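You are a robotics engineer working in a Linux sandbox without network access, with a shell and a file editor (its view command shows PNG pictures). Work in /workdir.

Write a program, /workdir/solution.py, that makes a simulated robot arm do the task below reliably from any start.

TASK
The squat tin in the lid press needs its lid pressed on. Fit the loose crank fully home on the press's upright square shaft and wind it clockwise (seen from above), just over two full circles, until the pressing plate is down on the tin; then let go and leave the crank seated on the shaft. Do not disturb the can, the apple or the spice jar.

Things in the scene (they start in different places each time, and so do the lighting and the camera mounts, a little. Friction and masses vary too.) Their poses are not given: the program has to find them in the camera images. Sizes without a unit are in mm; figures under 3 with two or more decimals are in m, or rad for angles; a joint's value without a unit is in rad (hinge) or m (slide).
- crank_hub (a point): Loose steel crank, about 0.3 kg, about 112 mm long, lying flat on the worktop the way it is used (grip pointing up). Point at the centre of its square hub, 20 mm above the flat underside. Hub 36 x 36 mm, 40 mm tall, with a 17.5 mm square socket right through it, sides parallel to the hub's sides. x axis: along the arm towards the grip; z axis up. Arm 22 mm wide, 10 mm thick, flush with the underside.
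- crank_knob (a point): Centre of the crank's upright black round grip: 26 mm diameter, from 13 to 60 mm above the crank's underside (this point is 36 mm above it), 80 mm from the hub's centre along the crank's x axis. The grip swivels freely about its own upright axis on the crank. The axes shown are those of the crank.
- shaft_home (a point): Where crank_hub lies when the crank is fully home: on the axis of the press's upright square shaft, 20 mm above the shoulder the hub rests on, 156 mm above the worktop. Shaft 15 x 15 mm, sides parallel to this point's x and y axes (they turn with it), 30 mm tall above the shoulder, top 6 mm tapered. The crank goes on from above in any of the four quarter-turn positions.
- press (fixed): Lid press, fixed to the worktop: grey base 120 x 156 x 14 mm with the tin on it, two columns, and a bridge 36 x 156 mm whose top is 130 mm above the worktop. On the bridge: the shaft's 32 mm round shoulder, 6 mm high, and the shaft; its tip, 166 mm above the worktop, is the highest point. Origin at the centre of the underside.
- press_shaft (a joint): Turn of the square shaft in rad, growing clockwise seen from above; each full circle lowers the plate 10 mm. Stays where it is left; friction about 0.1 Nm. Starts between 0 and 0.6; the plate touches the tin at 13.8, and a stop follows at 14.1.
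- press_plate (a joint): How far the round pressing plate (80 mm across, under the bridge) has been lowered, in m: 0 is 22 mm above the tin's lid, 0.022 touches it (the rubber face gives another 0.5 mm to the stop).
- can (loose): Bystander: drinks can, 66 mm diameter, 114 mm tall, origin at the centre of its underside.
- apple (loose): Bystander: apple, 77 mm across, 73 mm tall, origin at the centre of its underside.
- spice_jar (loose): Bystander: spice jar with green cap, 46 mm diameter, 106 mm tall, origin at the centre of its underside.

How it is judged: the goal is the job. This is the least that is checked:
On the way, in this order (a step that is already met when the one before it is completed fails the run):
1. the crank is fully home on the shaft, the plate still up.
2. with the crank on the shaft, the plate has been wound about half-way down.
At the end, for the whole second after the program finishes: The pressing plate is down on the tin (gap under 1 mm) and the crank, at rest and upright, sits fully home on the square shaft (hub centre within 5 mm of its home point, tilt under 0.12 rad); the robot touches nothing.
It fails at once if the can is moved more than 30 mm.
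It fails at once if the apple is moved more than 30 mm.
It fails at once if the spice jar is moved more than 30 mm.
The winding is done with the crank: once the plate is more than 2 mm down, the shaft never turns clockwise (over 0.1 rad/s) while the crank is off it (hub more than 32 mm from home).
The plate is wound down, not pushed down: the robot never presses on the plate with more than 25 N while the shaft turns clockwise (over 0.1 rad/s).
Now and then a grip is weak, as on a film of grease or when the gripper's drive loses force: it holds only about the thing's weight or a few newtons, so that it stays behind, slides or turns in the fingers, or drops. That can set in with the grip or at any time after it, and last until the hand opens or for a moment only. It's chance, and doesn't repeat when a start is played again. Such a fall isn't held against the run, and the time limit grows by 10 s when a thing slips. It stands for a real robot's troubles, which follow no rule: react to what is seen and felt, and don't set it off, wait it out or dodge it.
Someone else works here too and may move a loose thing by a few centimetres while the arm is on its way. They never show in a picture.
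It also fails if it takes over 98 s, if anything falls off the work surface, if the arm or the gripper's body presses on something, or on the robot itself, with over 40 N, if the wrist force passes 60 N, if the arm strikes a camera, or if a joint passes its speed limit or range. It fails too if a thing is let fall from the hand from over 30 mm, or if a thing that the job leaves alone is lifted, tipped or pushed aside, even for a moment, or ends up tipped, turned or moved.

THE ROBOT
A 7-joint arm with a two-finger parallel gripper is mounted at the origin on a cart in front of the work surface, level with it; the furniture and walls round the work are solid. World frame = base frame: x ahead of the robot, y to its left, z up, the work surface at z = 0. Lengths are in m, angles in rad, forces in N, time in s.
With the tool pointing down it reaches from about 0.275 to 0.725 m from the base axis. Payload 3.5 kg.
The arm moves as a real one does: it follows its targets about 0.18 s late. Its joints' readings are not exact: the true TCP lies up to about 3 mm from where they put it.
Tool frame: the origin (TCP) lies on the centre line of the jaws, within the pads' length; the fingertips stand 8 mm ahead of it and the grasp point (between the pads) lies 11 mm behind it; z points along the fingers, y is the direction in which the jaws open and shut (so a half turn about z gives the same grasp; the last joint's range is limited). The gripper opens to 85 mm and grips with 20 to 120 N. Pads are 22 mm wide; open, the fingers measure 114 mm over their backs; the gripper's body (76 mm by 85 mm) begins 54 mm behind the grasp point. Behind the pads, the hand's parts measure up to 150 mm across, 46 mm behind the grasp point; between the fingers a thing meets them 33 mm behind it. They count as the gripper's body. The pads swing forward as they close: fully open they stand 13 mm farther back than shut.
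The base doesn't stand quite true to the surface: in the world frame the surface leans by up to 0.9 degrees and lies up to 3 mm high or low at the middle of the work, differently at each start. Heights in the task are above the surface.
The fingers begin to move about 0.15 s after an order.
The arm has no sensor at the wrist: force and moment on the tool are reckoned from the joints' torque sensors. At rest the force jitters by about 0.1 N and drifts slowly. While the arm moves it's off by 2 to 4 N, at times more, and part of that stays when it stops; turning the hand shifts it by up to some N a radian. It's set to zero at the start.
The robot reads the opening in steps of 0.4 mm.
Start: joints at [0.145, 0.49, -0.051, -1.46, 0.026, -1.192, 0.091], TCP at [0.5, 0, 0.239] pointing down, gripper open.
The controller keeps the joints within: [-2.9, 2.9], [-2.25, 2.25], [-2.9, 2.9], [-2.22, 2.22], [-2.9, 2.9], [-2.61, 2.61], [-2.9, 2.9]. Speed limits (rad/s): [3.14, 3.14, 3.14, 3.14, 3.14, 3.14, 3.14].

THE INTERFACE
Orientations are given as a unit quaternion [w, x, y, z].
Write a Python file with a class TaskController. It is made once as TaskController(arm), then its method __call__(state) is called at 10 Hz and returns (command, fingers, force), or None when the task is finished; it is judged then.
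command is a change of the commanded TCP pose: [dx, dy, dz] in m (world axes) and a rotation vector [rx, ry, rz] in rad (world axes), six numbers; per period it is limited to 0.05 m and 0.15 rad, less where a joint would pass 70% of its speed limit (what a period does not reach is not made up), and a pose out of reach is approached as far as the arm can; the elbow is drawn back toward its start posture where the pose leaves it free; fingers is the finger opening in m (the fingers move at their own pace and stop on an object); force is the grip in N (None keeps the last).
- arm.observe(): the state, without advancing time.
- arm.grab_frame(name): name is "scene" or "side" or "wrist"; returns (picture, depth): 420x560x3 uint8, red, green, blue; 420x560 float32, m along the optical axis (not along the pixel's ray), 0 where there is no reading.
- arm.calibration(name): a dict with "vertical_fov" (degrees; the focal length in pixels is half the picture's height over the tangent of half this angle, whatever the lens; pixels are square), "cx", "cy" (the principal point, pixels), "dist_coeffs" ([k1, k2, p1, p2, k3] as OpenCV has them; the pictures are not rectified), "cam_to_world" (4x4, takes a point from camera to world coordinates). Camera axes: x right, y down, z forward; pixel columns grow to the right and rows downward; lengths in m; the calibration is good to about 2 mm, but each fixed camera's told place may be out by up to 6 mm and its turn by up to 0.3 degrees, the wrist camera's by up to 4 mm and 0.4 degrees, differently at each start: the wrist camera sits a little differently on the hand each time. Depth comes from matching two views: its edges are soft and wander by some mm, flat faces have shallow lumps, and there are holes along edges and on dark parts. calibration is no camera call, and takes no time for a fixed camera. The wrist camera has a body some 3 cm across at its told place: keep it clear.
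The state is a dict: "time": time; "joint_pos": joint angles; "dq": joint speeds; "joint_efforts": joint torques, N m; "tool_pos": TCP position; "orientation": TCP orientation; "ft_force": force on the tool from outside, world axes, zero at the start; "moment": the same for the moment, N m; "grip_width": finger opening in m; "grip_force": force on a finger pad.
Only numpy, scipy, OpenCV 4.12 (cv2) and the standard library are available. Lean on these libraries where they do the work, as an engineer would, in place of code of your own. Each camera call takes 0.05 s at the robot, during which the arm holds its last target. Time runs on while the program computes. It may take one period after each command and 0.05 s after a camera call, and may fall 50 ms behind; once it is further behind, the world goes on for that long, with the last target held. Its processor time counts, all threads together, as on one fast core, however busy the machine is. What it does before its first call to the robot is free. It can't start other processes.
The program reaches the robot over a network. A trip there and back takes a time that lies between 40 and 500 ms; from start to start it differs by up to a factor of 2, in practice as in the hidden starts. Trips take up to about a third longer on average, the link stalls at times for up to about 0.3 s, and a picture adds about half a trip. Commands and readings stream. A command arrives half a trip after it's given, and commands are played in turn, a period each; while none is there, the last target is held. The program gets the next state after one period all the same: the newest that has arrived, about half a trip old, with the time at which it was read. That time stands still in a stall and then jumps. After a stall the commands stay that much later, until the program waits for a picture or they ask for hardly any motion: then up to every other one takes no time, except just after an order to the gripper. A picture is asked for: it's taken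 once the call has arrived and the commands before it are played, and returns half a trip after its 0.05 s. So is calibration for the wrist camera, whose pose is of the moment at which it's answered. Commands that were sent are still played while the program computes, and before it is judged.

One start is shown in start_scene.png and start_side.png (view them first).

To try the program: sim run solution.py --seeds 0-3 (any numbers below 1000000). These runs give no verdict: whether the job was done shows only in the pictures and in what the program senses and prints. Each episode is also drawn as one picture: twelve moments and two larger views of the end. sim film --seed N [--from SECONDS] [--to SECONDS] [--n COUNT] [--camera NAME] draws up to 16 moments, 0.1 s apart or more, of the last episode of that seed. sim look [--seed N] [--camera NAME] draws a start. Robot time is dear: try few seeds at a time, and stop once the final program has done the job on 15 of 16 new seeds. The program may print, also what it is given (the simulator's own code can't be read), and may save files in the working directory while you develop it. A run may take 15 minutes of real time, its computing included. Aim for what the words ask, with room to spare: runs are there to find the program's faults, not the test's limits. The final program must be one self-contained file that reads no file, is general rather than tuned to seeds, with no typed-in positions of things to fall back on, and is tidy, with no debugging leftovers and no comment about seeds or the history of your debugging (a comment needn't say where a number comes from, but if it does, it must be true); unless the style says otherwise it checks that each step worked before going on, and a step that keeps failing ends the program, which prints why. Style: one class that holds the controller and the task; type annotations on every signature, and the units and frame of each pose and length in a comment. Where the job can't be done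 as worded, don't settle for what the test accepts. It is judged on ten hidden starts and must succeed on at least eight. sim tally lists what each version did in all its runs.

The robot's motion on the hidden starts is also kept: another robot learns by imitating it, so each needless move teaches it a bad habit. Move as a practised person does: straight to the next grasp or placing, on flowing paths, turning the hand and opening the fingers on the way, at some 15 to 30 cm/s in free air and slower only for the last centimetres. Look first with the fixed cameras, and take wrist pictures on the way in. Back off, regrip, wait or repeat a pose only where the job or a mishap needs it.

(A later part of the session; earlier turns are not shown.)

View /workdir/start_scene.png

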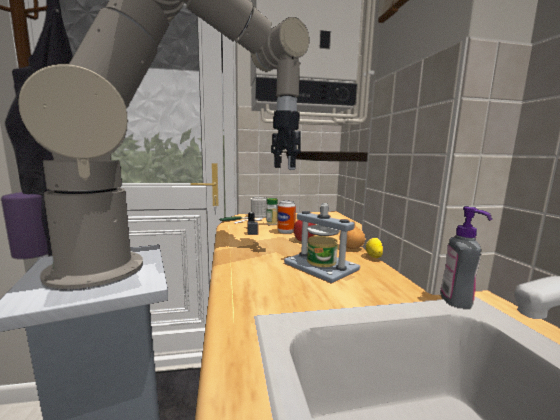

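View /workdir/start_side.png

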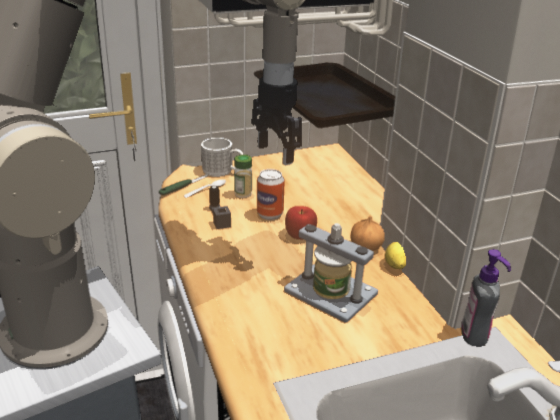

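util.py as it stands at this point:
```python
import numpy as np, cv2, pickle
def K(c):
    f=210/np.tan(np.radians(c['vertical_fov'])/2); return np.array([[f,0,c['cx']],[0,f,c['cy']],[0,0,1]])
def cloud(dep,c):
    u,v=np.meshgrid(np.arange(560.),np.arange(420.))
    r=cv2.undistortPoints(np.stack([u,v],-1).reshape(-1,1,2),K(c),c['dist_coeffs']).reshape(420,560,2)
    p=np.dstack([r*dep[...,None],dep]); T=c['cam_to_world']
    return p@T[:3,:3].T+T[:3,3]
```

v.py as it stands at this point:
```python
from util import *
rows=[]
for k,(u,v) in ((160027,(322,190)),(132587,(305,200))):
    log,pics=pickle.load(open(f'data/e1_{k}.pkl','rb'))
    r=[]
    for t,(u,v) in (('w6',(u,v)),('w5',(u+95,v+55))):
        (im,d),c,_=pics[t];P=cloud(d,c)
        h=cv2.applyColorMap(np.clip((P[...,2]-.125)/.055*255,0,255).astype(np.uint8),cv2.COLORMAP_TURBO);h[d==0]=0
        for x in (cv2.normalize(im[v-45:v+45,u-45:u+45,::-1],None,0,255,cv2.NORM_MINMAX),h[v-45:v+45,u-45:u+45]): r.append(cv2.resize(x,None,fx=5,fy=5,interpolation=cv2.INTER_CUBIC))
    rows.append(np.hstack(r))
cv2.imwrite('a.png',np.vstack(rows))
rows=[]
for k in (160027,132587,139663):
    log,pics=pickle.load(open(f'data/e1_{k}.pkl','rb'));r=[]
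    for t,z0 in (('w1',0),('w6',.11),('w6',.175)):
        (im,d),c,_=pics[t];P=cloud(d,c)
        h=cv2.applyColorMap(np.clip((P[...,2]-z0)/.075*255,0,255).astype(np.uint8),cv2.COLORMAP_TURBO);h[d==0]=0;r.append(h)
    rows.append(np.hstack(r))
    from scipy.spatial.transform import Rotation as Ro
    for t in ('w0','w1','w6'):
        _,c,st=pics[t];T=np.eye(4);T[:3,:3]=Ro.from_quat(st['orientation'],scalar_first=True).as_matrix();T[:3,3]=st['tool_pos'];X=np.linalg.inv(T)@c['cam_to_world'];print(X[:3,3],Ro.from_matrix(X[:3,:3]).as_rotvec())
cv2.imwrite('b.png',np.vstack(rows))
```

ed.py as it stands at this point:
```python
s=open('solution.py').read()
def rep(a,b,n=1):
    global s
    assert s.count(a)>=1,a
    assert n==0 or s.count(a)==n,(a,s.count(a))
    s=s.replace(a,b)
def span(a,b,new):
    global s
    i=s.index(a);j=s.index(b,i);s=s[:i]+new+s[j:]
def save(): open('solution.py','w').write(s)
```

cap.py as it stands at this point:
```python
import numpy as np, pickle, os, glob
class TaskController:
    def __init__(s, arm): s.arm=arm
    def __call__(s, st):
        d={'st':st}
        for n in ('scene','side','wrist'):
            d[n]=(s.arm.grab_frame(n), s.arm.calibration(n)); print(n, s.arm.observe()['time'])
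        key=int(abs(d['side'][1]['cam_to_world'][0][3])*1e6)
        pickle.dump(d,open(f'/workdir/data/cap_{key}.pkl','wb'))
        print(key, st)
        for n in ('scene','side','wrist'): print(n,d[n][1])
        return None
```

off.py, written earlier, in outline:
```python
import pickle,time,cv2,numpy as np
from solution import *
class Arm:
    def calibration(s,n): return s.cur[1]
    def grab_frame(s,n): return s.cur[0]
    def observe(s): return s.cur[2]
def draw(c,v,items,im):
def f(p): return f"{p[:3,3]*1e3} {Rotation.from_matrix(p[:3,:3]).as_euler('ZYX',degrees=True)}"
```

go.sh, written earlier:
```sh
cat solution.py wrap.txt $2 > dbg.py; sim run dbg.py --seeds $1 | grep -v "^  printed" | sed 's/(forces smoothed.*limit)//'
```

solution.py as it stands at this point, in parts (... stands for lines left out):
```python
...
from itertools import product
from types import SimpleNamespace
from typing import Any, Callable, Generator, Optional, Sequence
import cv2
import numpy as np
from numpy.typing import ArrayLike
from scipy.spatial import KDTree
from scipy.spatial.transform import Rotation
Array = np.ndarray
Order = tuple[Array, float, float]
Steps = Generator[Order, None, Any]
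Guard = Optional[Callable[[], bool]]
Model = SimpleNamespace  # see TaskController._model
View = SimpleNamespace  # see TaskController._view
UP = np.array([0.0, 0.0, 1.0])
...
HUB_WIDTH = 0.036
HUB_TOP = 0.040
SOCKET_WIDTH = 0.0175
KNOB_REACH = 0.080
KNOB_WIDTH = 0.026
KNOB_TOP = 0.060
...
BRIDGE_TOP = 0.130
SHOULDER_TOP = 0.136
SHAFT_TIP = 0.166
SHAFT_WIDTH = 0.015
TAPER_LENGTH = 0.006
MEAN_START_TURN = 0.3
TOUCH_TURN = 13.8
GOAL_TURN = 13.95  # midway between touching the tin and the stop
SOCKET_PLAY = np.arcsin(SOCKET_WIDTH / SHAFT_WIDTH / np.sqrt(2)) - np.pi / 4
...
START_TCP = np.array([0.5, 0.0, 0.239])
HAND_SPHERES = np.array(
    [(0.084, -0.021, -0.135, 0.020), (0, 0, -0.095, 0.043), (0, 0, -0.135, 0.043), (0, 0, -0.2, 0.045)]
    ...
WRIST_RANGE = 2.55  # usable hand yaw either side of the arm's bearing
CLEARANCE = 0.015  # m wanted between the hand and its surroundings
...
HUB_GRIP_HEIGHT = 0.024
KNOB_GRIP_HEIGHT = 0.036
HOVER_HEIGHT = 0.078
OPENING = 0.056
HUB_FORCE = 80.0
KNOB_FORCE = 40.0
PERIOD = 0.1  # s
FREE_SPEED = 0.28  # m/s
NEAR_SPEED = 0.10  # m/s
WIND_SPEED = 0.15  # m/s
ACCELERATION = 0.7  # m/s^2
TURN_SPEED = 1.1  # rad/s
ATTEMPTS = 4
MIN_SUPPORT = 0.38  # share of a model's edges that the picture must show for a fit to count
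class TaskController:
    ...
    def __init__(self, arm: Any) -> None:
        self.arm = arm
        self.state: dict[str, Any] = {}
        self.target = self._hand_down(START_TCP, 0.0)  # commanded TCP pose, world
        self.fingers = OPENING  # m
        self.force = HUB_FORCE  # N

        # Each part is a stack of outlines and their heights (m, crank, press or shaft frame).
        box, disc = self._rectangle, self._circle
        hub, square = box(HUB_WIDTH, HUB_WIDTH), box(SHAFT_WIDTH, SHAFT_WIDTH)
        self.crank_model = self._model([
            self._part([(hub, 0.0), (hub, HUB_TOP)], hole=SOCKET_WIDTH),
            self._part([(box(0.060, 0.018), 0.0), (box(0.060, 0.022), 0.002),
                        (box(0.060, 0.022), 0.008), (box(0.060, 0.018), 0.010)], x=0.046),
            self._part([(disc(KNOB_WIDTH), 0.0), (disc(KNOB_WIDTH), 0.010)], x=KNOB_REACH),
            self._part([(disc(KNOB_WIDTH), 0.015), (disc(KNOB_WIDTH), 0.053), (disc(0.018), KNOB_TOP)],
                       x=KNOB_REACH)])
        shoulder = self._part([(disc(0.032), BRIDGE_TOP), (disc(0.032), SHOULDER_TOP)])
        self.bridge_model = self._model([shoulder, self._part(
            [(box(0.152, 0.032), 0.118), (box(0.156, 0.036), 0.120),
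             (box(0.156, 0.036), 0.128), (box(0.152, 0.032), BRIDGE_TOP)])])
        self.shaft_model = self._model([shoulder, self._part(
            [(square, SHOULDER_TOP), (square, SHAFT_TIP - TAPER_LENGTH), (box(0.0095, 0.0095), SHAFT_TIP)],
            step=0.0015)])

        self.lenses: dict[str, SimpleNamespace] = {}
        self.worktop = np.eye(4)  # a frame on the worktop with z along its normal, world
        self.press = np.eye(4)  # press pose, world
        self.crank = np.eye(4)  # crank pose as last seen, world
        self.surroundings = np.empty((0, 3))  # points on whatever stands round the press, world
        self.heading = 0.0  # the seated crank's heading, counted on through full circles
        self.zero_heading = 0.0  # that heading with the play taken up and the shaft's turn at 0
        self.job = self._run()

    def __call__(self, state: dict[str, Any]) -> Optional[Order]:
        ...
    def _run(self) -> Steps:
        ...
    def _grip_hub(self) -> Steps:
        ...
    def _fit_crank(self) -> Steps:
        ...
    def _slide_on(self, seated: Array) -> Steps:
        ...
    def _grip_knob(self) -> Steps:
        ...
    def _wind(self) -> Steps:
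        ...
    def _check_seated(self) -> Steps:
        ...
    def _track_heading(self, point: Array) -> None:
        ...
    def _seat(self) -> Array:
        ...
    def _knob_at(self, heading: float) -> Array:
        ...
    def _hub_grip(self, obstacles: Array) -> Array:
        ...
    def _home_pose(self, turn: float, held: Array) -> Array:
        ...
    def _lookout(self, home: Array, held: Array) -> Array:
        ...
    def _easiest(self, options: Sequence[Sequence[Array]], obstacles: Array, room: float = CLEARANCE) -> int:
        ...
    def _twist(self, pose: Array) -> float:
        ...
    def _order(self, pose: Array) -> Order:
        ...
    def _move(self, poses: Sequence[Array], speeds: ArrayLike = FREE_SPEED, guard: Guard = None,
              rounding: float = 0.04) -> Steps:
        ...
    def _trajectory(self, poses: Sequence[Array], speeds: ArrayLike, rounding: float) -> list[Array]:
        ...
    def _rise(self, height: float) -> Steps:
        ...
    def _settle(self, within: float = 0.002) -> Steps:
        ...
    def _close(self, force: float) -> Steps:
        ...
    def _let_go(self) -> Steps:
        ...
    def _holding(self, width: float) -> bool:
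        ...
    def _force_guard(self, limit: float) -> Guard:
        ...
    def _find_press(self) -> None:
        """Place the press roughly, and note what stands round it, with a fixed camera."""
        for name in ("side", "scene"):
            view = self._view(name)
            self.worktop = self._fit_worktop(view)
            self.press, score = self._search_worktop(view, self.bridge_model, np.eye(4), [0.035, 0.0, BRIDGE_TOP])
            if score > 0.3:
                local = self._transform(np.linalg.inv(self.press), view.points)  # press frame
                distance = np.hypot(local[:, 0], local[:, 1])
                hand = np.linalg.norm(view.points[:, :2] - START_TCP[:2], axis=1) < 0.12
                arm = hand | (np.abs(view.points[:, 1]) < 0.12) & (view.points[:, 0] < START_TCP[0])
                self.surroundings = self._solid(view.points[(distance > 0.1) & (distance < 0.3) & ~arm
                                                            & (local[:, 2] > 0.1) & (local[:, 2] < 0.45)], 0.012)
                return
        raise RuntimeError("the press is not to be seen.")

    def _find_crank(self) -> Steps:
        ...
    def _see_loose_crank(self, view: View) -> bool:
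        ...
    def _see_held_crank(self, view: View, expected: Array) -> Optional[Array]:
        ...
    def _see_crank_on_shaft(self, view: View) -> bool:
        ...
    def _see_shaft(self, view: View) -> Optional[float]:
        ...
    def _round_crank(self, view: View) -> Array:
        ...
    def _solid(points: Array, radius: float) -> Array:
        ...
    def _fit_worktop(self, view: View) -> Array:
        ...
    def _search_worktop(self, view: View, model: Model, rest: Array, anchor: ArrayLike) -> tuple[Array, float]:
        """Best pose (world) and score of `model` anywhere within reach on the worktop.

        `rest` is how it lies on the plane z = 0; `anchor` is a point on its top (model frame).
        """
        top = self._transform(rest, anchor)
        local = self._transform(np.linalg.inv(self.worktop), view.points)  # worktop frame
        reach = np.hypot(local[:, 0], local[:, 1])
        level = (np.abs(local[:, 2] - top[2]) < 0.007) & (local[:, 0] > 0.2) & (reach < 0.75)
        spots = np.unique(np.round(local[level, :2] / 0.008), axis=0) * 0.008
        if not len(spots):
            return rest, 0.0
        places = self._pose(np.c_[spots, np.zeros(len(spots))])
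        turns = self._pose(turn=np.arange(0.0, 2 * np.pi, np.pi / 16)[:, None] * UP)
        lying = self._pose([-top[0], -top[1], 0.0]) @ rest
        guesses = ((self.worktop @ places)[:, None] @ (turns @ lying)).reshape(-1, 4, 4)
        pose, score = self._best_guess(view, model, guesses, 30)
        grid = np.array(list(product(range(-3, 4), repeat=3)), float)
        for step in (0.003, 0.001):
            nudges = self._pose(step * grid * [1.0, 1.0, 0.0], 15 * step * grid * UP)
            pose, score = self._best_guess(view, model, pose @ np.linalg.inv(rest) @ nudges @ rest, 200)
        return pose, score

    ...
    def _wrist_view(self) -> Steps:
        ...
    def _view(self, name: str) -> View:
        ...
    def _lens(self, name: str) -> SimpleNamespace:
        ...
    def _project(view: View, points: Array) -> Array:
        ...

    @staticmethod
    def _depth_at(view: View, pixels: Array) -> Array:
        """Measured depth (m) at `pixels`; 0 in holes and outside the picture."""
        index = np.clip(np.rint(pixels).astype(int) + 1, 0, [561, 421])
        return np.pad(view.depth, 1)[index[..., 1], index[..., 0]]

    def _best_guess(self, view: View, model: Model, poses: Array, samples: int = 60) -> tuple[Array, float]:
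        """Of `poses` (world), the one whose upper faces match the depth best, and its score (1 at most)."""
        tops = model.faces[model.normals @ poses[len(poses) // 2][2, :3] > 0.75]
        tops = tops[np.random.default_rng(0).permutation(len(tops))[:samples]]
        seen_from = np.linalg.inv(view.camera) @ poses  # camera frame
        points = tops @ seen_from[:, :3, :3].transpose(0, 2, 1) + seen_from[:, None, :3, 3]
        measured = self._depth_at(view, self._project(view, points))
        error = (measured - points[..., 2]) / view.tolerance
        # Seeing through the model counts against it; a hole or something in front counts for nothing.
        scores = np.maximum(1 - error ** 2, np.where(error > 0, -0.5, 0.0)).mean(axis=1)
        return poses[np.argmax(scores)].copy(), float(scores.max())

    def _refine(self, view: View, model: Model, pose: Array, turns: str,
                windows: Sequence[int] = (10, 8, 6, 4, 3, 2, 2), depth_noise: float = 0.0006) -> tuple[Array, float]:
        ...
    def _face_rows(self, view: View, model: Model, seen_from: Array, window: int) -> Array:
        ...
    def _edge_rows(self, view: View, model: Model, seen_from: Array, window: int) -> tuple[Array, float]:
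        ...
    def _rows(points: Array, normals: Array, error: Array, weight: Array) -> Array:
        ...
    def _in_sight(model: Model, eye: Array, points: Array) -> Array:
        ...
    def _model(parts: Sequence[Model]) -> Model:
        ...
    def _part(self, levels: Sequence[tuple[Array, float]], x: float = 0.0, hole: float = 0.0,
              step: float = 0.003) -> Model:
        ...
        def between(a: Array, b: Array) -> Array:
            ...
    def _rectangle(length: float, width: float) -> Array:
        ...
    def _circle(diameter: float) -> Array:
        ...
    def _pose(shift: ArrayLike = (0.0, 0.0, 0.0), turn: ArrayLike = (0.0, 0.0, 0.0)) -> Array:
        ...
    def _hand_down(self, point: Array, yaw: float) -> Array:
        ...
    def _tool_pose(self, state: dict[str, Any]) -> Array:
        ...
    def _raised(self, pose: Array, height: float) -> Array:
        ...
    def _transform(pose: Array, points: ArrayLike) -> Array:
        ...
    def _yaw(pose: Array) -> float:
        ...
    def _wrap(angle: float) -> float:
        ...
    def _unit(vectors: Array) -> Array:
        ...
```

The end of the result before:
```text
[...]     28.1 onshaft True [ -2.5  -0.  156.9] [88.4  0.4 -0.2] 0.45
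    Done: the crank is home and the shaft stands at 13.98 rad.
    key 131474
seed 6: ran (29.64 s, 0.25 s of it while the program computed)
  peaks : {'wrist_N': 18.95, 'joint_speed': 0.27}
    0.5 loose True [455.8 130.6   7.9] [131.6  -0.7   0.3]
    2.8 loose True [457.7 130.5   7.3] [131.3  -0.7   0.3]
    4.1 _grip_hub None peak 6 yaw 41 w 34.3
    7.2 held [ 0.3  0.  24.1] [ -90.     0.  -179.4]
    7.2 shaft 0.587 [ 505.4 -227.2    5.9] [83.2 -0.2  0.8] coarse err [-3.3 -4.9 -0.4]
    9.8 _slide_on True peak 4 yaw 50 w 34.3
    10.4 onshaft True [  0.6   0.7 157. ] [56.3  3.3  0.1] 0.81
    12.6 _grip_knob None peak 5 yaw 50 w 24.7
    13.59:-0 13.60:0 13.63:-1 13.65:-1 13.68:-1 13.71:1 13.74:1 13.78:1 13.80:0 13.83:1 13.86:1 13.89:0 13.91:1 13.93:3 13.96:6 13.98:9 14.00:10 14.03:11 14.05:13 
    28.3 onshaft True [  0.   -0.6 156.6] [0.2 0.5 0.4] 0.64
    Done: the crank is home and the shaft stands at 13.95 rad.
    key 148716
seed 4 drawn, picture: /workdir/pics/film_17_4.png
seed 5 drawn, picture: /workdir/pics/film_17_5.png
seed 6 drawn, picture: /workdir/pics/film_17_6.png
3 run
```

```bash
cd /workdir; sim film --seed 4 --from 5 --to 6.5 --n 4 --camera scene; cat > v.py <<'E'
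from util import *
d=pickle.load(open('data/s4.pkl','rb'))
ims=[]
for ax in((0,1),(2,1),(2,0)):
  im=np.zeros((600,600,3),np.uint8)
  for n in('scene','side'):
    P=cloud(d[n][0][1],d[n][1])[d[n][0][1]>0];P=P[(P[:,0]>-.1)&(P[:,0]<1.09)&(abs(P[:,1])<.59)&(P[:,2]>.2)&(P[:,2]<1.09)]
    col=cv2.applyColorMap(np.clip(((P[:,2]-.2)/.8 if ax[0]==0 else P[:,0] if ax[1]==1 else P[:,1]+.5)*255,0,255).astype(np.uint8)[None],cv2.COLORMAP_TURBO)[0]
    im[((1.1-P[:,ax[0]])*500).astype(int),((.6-P[:,1])*500 if ax[1]==1 else (P[:,0]+.1)*500).astype(int)]=col
  im[::50]=90;im[:,::50]=90;ims.append(im)
cv2.imwrite('a.png',np.hstack(ims))
log,*_=pickle.load(open('data/r_132587.pkl','rb'))
np.set_printoptions(precision=2,suppress=True)
for st,T,ph in log[:70:5]: print(st['tool_pos'],st['joint_pos'])
E
python3 v.py; ls -t pics | head -1; cp pics/$(ls -t pics | head -1) b.png
```

View /workdir/a.png

View /workdir/b.png

```text
picture: /workdir/pics/part_0_4.png
[0.5  0.   0.23] [ 0.15  0.5  -0.05 -1.47  0.03 -1.19  0.09]
[0.49 0.01 0.23] [ 0.17  0.49 -0.05 -1.49  0.02 -1.16  0.08]
[0.46 0.11 0.17] [ 0.35  0.5  -0.   -1.68  0.   -0.96 -0.01]
[0.44 0.16 0.09] [ 0.45  0.61  0.01 -1.78 -0.01 -0.75 -0.05]
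[0.44 0.16 0.08] [ 0.47  0.64 -0.01 -1.77  0.01 -0.73 -0.07]
[0.44 0.16 0.04] [ 0.48  0.72 -0.03 -1.79  0.03 -0.64 -0.08]
[0.44 0.16 0.03] [ 0.48  0.75 -0.04 -1.79  0.05 -0.61 -0.1 ]
[0.44 0.16 0.03] [ 0.49  0.75 -0.05 -1.78  0.06 -0.62 -0.11]
[0.44 0.16 0.13] [ 0.5   0.58 -0.07 -1.71  0.06 -0.86 -0.11]
[0.45 0.07 0.21] [ 0.36  0.45 -0.12 -1.62  0.06 -1.07 -0.21]
[ 0.46 -0.08  0.22] [ 0.07  0.49 -0.16 -1.56  0.08 -1.11 -0.39]
[ 0.47 -0.16  0.22] [-0.13  0.55 -0.15 -1.46  0.08 -1.15 -0.47]
[ 0.47 -0.17  0.21] [-0.15  0.55 -0.12 -1.45  0.07 -1.15 -0.47]
[ 0.5  -0.16  0.2 ] [-0.15  0.6  -0.07 -1.41  0.05 -1.14 -0.49]
part_0_4.png
```

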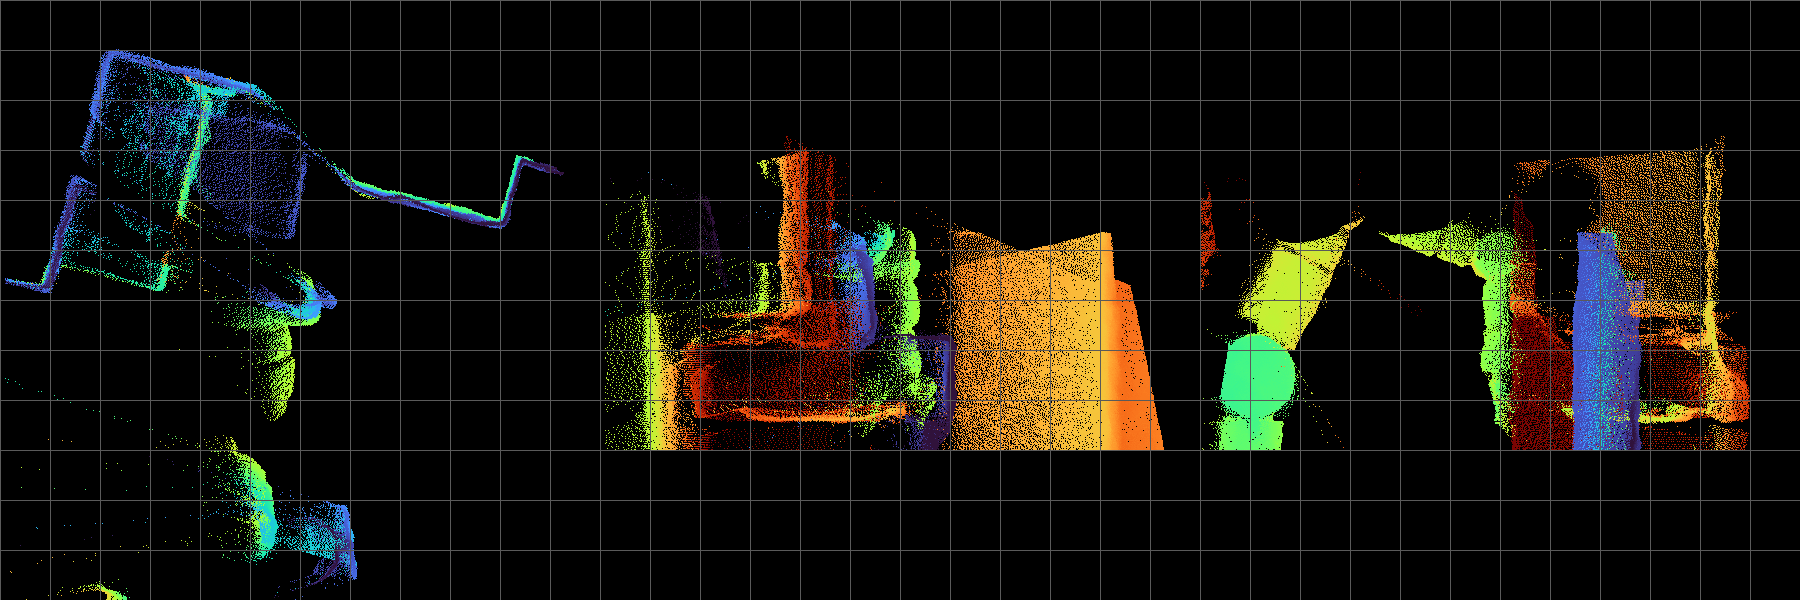

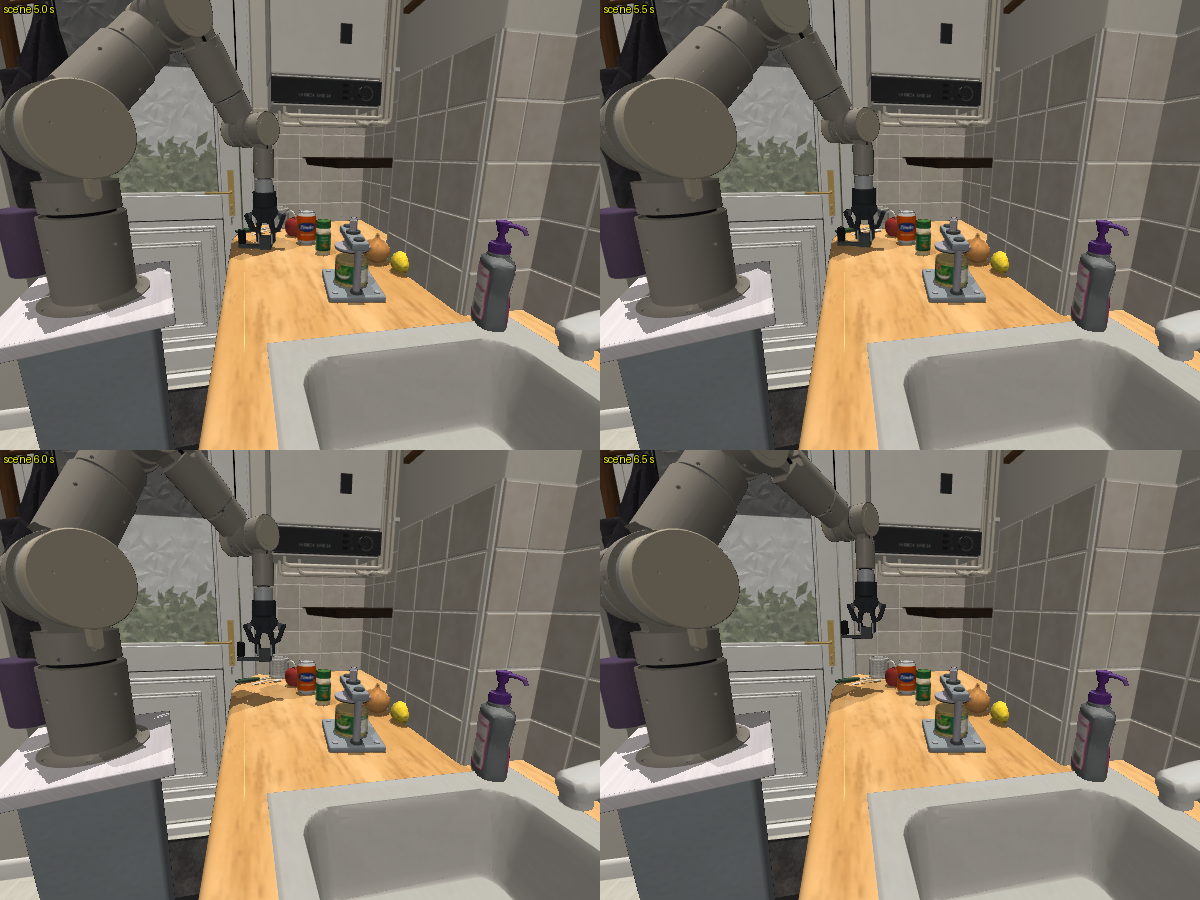

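```bash
cd /workdir; sim film --seed 4 --from 5.3 --to 6.5 --n 4 --camera side; cp pics/$(ls -t pics | head -1) b.png; sim look --camera top 2>&1 | tail -2; cat > k.py <<'E'
from util import *
import glob
from scipy.optimize import least_squares
from scipy.spatial.transform import Rotation as Ro
S=[l[0] for f in glob.glob('data/r_*.pkl') for l in pickle.load(open(f,'rb'))[0][::3]]
q=np.array([s['joint_pos'] for s in S]);p=np.array([s['tool_pos'] for s in S]);R=Ro.from_quat([s['orientation'] for s in S],scalar_first=True)
import itertools
best=[]
for sg in itertools.product((1,-1),repeat=6):
    sg=(1,)+sg;Rs=[Ro.identity(len(q))]
    for i,a in enumerate('zyzyzyz'):Rs.append(Rs[-1]*Ro.from_euler(a,sg[i]*q[:,i:i+1]))
    d=(Rs[-1].inv()*R);best.append(((d*d.mean().inv()).magnitude().mean(),sg,Rs))
e,sg,Rs=min(best,key=lambda b:b[0]);print(e,sg)
cols=[(0,2),(1,0),(1,1),(2,2),(2,0),(3,0),(3,1),(4,2),(4,0),(5,0),(5,1),(6,2),(6,0)]
A=np.stack([Rs[i].as_matrix()[:,:,j].ravel() for i,j in cols],1);x=np.linalg.lstsq(A,p.ravel(),rcond=None)[0];print(list(zip(cols,x.round(3))),np.std(A@x-p.ravel()))
log,pics=pickle.load(open('data/e1_160027.pkl','rb'))
cv2.imwrite('a.png',cv2.resize(np.hstack([pics[n][0][0][:260,100:440,::-1] for n in('scene','scene2')]),None,fx=2.6,fy=2.6,interpolation=2))
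P=cloud(pics['scene2'][0][1],pics['scene2'][1])
for v in (5,30,60,90,105):print(v,[(u,tuple(P[v,u].round(2).tolist())) for u in range(240,275,5)])
E
python3 k.py
```

View /workdir/a.png

View /workdir/b.png

```text
picture: /workdir/pics/part_1_4.png
refused: cameras: scene, side, wrist
4.764830400722645e-16 (1, 1, 1, -1, 1, -1, 1)
[((0, 2), np.float64(0.345)), ((1, 0), np.float64(0.0)), ((1, 1), np.float64(0.119)), ((2, 2), np.float64(0.417)), ((2, 0), np.float64(-0.0)), ((3, 0), np.float64(0.0)), ((3, 1), np.float64(-0.099)), ((4, 2), np.float64(0.331)), ((4, 0), np.float64(-0.0)), ((5, 0), np.float64(0.0)), ((5, 1), np.float64(-0.076)), ((6, 2), np.float64(0.353)), ((6, 0), np.float64(0.0))] 9.589471164082333e-16
5 [(240, (0.35, -0.14, 0.59)), (245, (0.14, -0.75, 0.27)), (250, (0.37, -0.15, 0.59)), (255, (0.38, -0.16, 0.59)), (260, (0.39, -0.16, 0.58)), (265, (0.39, -0.17, 0.58)), (270, (0.4, -0.17, 0.58))]
30 [(240, (0.56, 0.49, 0.82)), (245, (0.56, 0.4, 0.78)), (250, (0.53, 0.27, 0.73)), (255, (0.54, 0.26, 0.73)), (260, (0.55, 0.23, 0.72)), (265, (0.14, -0.75, 0.27)), (270, (0.14, -0.75, 0.27))]
60 [(240, (0.56, 0.49, 0.7)), (245, (0.14, -0.75, 0.27)), (250, (0.53, 0.28, 0.63)), (255, (0.54, 0.26, 0.63)), (260, (0.56, 0.26, 0.63)), (265, (0.58, 0.26, 0.63)), (270, (0.59, 0.25, 0.63))]
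90 [(240, (0.56, 0.5, 0.58)), (245, (0.57, 0.49, 0.58)), (250, (0.54, 0.34, 0.54)), (255, (0.54, 0.27, 0.53)), (260, (0.55, 0.26, 0.52)), (265, (0.57, 0.26, 0.52)), (270, (0.59, 0.25, 0.53))]
105 [(240, (0.55, 0.5, 0.52)), (245, (0.57, 0.5, 0.52)), (250, (0.55, 0.38, 0.49)), (255, (0.14, -0.75, 0.27)), (260, (0.57, 0.32, 0.48)), (265, (0.58, 0.29, 0.48)), (270, (0.61, 0.31, 0.48))]
```

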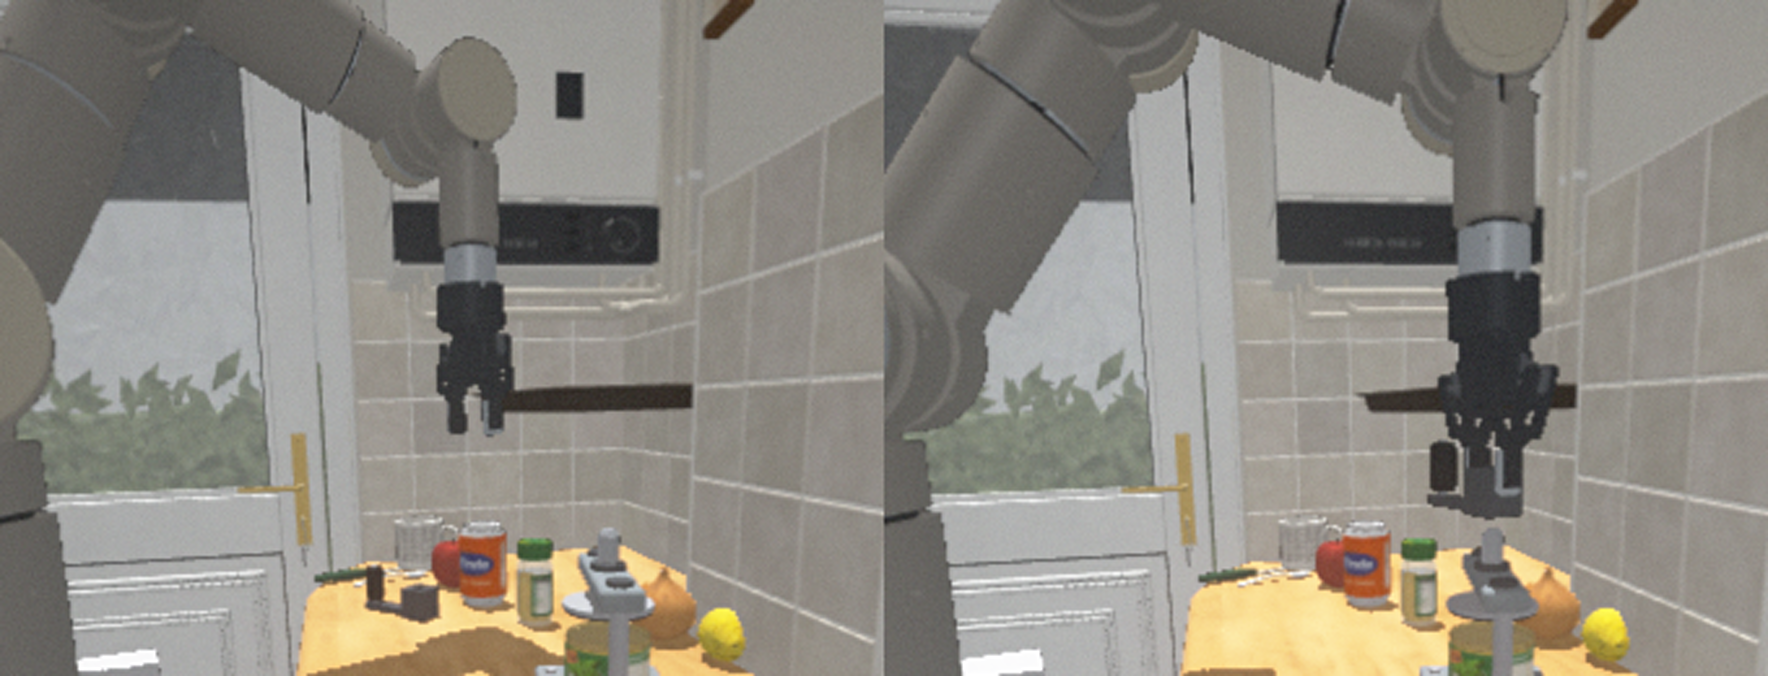

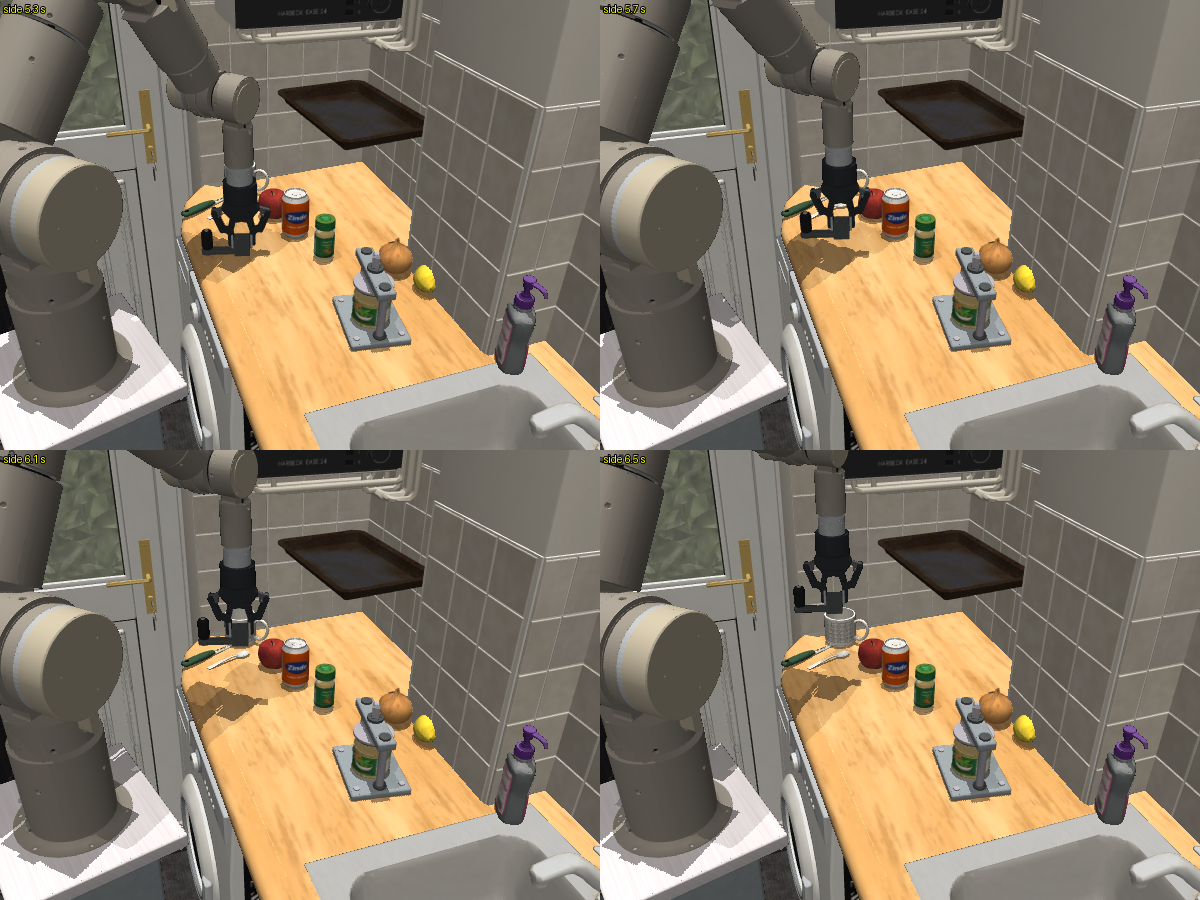

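```bash
cd /workdir; cat > probe.txt <<'E'
def _run(s):
    s._find_press()
    for p,y in (((.4416,.151,.09),59),((.4416,.151,.24),59),((.445,.13,.24),55),((.445,.13,.10),55),((.47,.17,.13),55),((.47,.17,.24),55)):
        yield from s._move([s._hand_down(np.array(p),np.radians(y))],.08);yield from s._settle()
        print(s.state['time'],s.state['tool_pos']*1e3,s.state['ft_force'],s.state['joint_pos']*100)
TaskController._run=_run
E
bash go.sh 4 probe.txt
cat > tr.txt <<'E'
_c=TaskController.__call__
def _cc(s,st):
    if 5.8<st['time']<7: print(st['time'],st['tool_pos']*1e3,st['joint_pos']*100,st['ft_force'],st['joint_efforts'])
    return _c(s,st)
TaskController.__call__=_cc
E
bash go.sh 4 tr.txt
```

```text
seed 4: ran (14.27 s)
  peaks : {'wrist_N': 0.7, 'joint_speed': 0.07}
    3.6417 [441.7 151.1  90.7] [ 7.8 -0.6  0.9] [  42.6   59.7    3.5 -180.1   -3.   -74.5  -55.3]
    6.1333 [441.9 151.2 238.9] [ 5.6 -0.8 -2.4] [  48.    41.3   -4.3 -158.2    1.9 -114.6  -59.7]
    7.025 [444.3 131.1 240.3] [ 4.2 -0.2  0.1] [  46.4   41.8   -7.9 -157.5    3.5 -115.1  -58.8]
    9.425 [444.5 130.1 101.7] [ 4.2 -0.6  2. ] [  47.4   62.1   -9.9 -174.1    8.1  -78.5  -62.5]
    10.8333 [469.5 169.2 129.5] [ 3.9 -2.3 -0.9] [  50.9   63.1   -7.8 -160.3    5.8  -91.   -55. ]
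    12.7333 [470.2 170.1 238.8] [ 5.3 -1.4 -0.4] [  50.    49.4   -6.3 -145.7    3.2 -119.   -52.7]
    key 146469
seed 4 drawn, picture: /workdir/pics/film_18_4.png
1 run
seed 4: stopped at 6.48 s: the arm or the gripper's body pressed on something with over 40 N (arm wrist2 on boiler_c0) (6.48 s, 0.05 s of it while the program computed)
  peaks : {'wrist_N': 10.02, 'joint_speed': 0.24}
    0.8 loose True [440.5 150.4   1.8] [148.7  -0.5   0.3]
    3.2 loose True [441.6 150.8   1.3] [149.1  -0.5   0.3]
    4.9 _grip_hub None peak 6 yaw 59 w 34.7
    5.85 [442.2 151.4 110.5] [  48.7   59.7   -5.6 -173.8    4.6  -81.   -62.1] [ 5.7 -1.8 -4.8] [  7.1 -75.8 -10.4  26.3  -3.2  -4.1   0.6]
    5.9167 [443.1 152.8 128.2] [  49.    57.    -5.7 -171.8    4.4  -85.7  -61.6] [ 4.6 -1.4 -5. ] [  7.7 -67.3  -9.   29.2  -3.2  -3.5   0.6]
    6.0667 [448.8 162.2 165.9] [  50.1   52.7   -5.5 -165.     3.4  -96.6  -59.2] [ 5.4 -4.3 -4.8] [ 10.3 -48.4   6.1  31.9  -2.6  -2.6   0.7]
    6.1417 [453.8 173.2 181.4] [  51.    52.    -4.5 -160.4    2.8 -101.7  -57.2] [ 5.5 -3.5 -4. ] [  8.7 -45.8   4.5  30.2  -2.5  -2.3   0.6]
    6.2667 [464.7 198.2 200.9] [  52.7   52.8   -2.2 -151.9    1.4 -109.3  -53. ] [ 4.7 -3.6 -3.3] [  7.  -27.8   2.8  29.6  -2.7  -1.6   0.6]
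    6.3583 [473.5 219.1 208.9] [  54.    54.9   -0.1 -145.2    0.3 -113.9  -49.6] [ 3.5 -4.1 -2.1] [  6.9 -37.2   2.4  29.4  -2.7  -1.5   0.5]
seed 4 drawn, picture: /workdir/pics/film_19_4.png
1 run
```

```bash
cd /workdir; cat > p.py <<'E'
from ed import *
span("        self.bridge_model = ","        self.shaft_model =",'''        bridge = self._part([(box(0.152, 0.032), 0.118), (box(0.156, 0.036), 0.120),
                             (box(0.156, 0.036), 0.128), (box(0.152, 0.032), BRIDGE_TOP)])
        base = self._part([(box(0.156, 0.120), 0.0), (box(0.156, 0.120), 0.014)], hole=0.08, step=0.006)
        self.bridge_model = self._model([shoulder, bridge])
        self.press_model = self._model([shoulder, bridge, base])
''')
rep("self._search_worktop(view, self.bridge_model,","self._search_worktop(view, self.press_model,")
rep('''        if not len(spots):
''','''        taller = self._solid(local[np.abs(local[:, 2] - top[2] - 0.055) < 0.02], 0.012)
        spots = spots[KDTree(taller[:, :2]).query(spots)[0] > 0.012]  # not on the flank of a taller thing
        if not len(spots):
''')
rep('''        pose, score = self._best_guess(view, model, guesses, 30)
''','''        shortlist = guesses[np.argsort(self._scores(view, model, guesses, 30))[-300:]]
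        pose, score = self._best_guess(view, model, shortlist, 300)
''')
span("    def _best_guess(","        tops =",'''    def _best_guess(self, view: View, model: Model, poses: Array, samples: int = 100) -> tuple[Array, float]:
        """The best scoring of `poses` (world), and its score."""
        scores = self._scores(view, model, poses, samples)
        return poses[np.argmax(scores)].copy(), float(scores.max())

    def _scores(self, view: View, model: Model, poses: Array, samples: int) -> Array:
        """How well the upper faces of `model` match the depth in each of `poses` (world); 1 at most."""
''')
rep('''        scores = np.maximum(1 - error ** 2, np.where(error > 0, -0.5, 0.0)).mean(axis=1)
        return poses[np.argmax(scores)].copy(), float(scores.max())
''','''        return np.maximum(1 - error ** 2, np.where(error > 0, -0.5, 0.0)).mean(axis=1)
''')
save()
E
python3 p.py; sed -i '/print(/d; s/; print(n, s.arm.*//' cap.py; cat > cap.py <<'E'
import pickle
class TaskController:
    def __init__(s, arm): s.arm=arm
    def __call__(s, st):
        d={'st':st}
        for n in ('scene','side','wrist'): d[n]=(s.arm.grab_frame(n), s.arm.calibration(n))
        key=int(abs(d['side'][1]['cam_to_world'][0][3])*1e6)
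        pickle.dump(d,open(f'/workdir/data/s{key}.pkl','wb'))
E
sim run cap.py --seeds 100-119 | tail -1
cat > t3.py <<'E'
from off import *
import glob,copy
for fn in sorted(glob.glob('data/s*.pkl')):
    d=pickle.load(open(fn,'rb'));a=Arm();c=TaskController(a);o=fn[5:-4].ljust(8)
    for n,m,an in (('side',c.press_model,[.035,0,.13]),('scene',c.press_model,[.035,0,.13]),('wrist',c.crank_model,[-.013,0,.04]),('side',c.crank_model,[-.013,0,.04]),('scene',c.crank_model,[-.013,0,.04])):
        a.cur=(*d[n],d['st']);v=c._view(n);c.worktop=c._fit_worktop(v);p,s=c._search_worktop(v,m,np.eye(4),an)
        v.points=v.points[np.linalg.norm(v.points[:,:2]-p[:2,3],axis=1)>(.11 if m is c.press_model else .04)];_,s2=c._search_worktop(v,m,np.eye(4),an)
        o+='| %4.0f %4.0f %4.0f %.2f/%.2f '%(*(p[:2,3]*1e3),np.degrees(c._yaw(p))%(180 if m is c.press_model else 360),s,s2)
    print(o)
E
python3 t3.py
```

```text
20 run
s0      |  504 -243   61 0.65/0.51 |  504 -252   61 0.52/0.52 |  472  121  120 0.75/0.20 |  685 -207  263 0.78/0.77 |  689 -226  261 0.73/0.62 
s1      |  498 -169  118 0.64/0.32 |  500 -165  110 0.65/0.30 |  442  156  120 0.60/0.09 |  688 -202  265 0.68/0.58 |  689 -212  267 0.72/0.67 
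s124446 |  483 -217   76 0.68/0.51 |  482 -209   78 0.68/0.52 |  448  162  162 0.71/0.15 |  684 -221  265 0.69/0.55 |  686 -216  264 0.77/0.62 
s125951 |  510 -199   67 0.65/0.40 |  517 -194   67 0.60/0.49 |  464  141  129 0.62/0.13 |  673 -203   96 0.71/0.64 |  461  137  125 0.75/0.78 
s127178 |  514 -259   84 0.63/0.53 |  511 -267   80 0.64/0.57 |  439  134   86 0.81/0.25 |  687 -208  263 0.79/0.63 |  682 -216  264 0.75/0.66 
s132356 |  509 -154   90 0.67/0.50 |  503 -163   87 0.50/0.53 |  431  159  125 0.61/0.17 |  692 -207  262 0.72/0.63 |  685 -214  264 0.78/0.70 
s132483 |  501 -168   76 0.69/0.49 |  501 -176   79 0.54/0.49 |  434   48  119 0.73/0.20 |  688 -204  266 0.84/0.78 |  687 -207  264 0.74/0.62 
s140045 |  501 -212  105 0.65/0.38 |  512 -220  103 0.69/0.49 |  427   91   86 0.73/0.25 |  685 -205  265 0.72/0.66 |  690 -214  267 0.77/0.65 
s140997 |  488 -253  100 0.72/0.38 |  478 -256   97 0.73/0.51 |  426  147   92 0.74/0.19 |  690 -213  267 0.81/0.65 |  686 -226  258 0.71/0.61 
s141144 |  507 -257  106 0.68/0.54 |  510 -253  100 0.69/0.52 |  457   95  151 0.67/0.25 |  687 -192   90 0.76/0.61 |  689 -205  265 0.76/0.65 
s141375 |  523 -227   96 0.74/0.44 |  519 -228   97 0.62/0.54 |  470  159  158 0.54/0.17 |  689 -214  263 0.77/0.61 |  691 -208  264 0.73/0.71 
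s141476 |  476 -167  117 0.69/0.41 |  483 -173  115 0.69/0.54 |  460   79   98 0.76/0.22 |  683 -206  266 0.70/0.59 |  686 -215  262 0.74/0.67 
s142814 |  485 -180   65 0.60/0.50 |  486 -179   63 0.54/0.52 |  448  152   96 0.69/0.02 |  682 -213  269 0.76/0.61 |  686 -217  266 0.76/0.61 
s143633 |  519 -269   95 0.66/0.35 |  523 -275   87 0.66/0.51 |  429   80   97 0.82/0.22 |  690 -198  265 0.77/0.62 |  687 -220  261 0.67/0.64 
s145740 |  513 -209   61 0.62/0.49 |  521 -208   63 0.60/0.50 |  454  149  133 0.65/0.15 |  681 -204  267 0.68/0.67 |  690 -211  266 0.77/0.62 
s145887 |  475 -235  113 0.70/0.49 |  484 -258  108 0.66/0.51 |  426   70  133 0.64/0.20 |  673 -196  103 0.70/0.61 |  686 -220  262 0.79/0.63 
s146585 |  528 -181   70 0.65/0.41 |  523 -187   70 0.62/0.55 |  416  113  119 0.69/0.20 |  687 -196  267 0.74/0.60 |  683 -220  266 0.81/0.65 
s147256 |  514 -209  106 0.70/0.47 |  511 -209  106 0.67/0.52 |  429  124   88 0.78/0.20 |  694 -199  263 0.69/0.61 |  692 -219  264 0.76/0.64 
s150090 |  530 -170   74 0.72/0.48 |  612  476  170 0.54/0.60 |  423  131  108 0.72/0.09 |  690 -211  269 0.74/0.61 |  675 -205  270 0.73/0.66 
s152139 |  476 -251  100 0.68/0.49 |  472 -256   95 0.62/0.54 |  482  103   72 0.83/0.24 |  684 -203  262 0.76/0.68 |  677 -287  248 0.67/0.74 
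s154785 |  522 -215   91 0.73/0.36 |  519 -220   85 0.63/0.51 |  472   40   77 0.79/0.23 |  693 -206  259 0.76/0.61 |  688 -210  263 0.76/0.67 
s159495 |  519 -194   82 0.68/0.46 |  512 -205   80 0.59/0.53 |  424  103  111 0.74/0.09 |  687 -203   90 0.68/0.66 |  685 -216  262 0.76/0.64 
s2      |  492 -233   63 0.72/0.43 |  488 -234   67 0.57/0.36 |  461   57   95 0.71/0.17 |  687 -207  261 0.67/0.65 |  686 -208  265 0.72/0.70 
s3      |  479 -244   91 0.64/0.52 |  475 -246   97 0.55/0.53 |  445  101  136 0.62/0.17 |  686 -213  264 0.77/0.70 |  686 -213  261 0.77/0.62 
s4      |  521 -217   62 0.67/0.51 |  518 -219   65 0.59/0.53 |  441  148  148 0.60/0.17 |  678 -209  267 0.82/0.76 |  436  150  156 0.71/0.73 
s5      |  510 -182   77 0.61/0.44 |  516 -171   79 0.55/0.54 |  446   92   75 0.77/0.25 |  681 -205  268 0.82/0.56 |  691 -217  264 0.76/0.63
```

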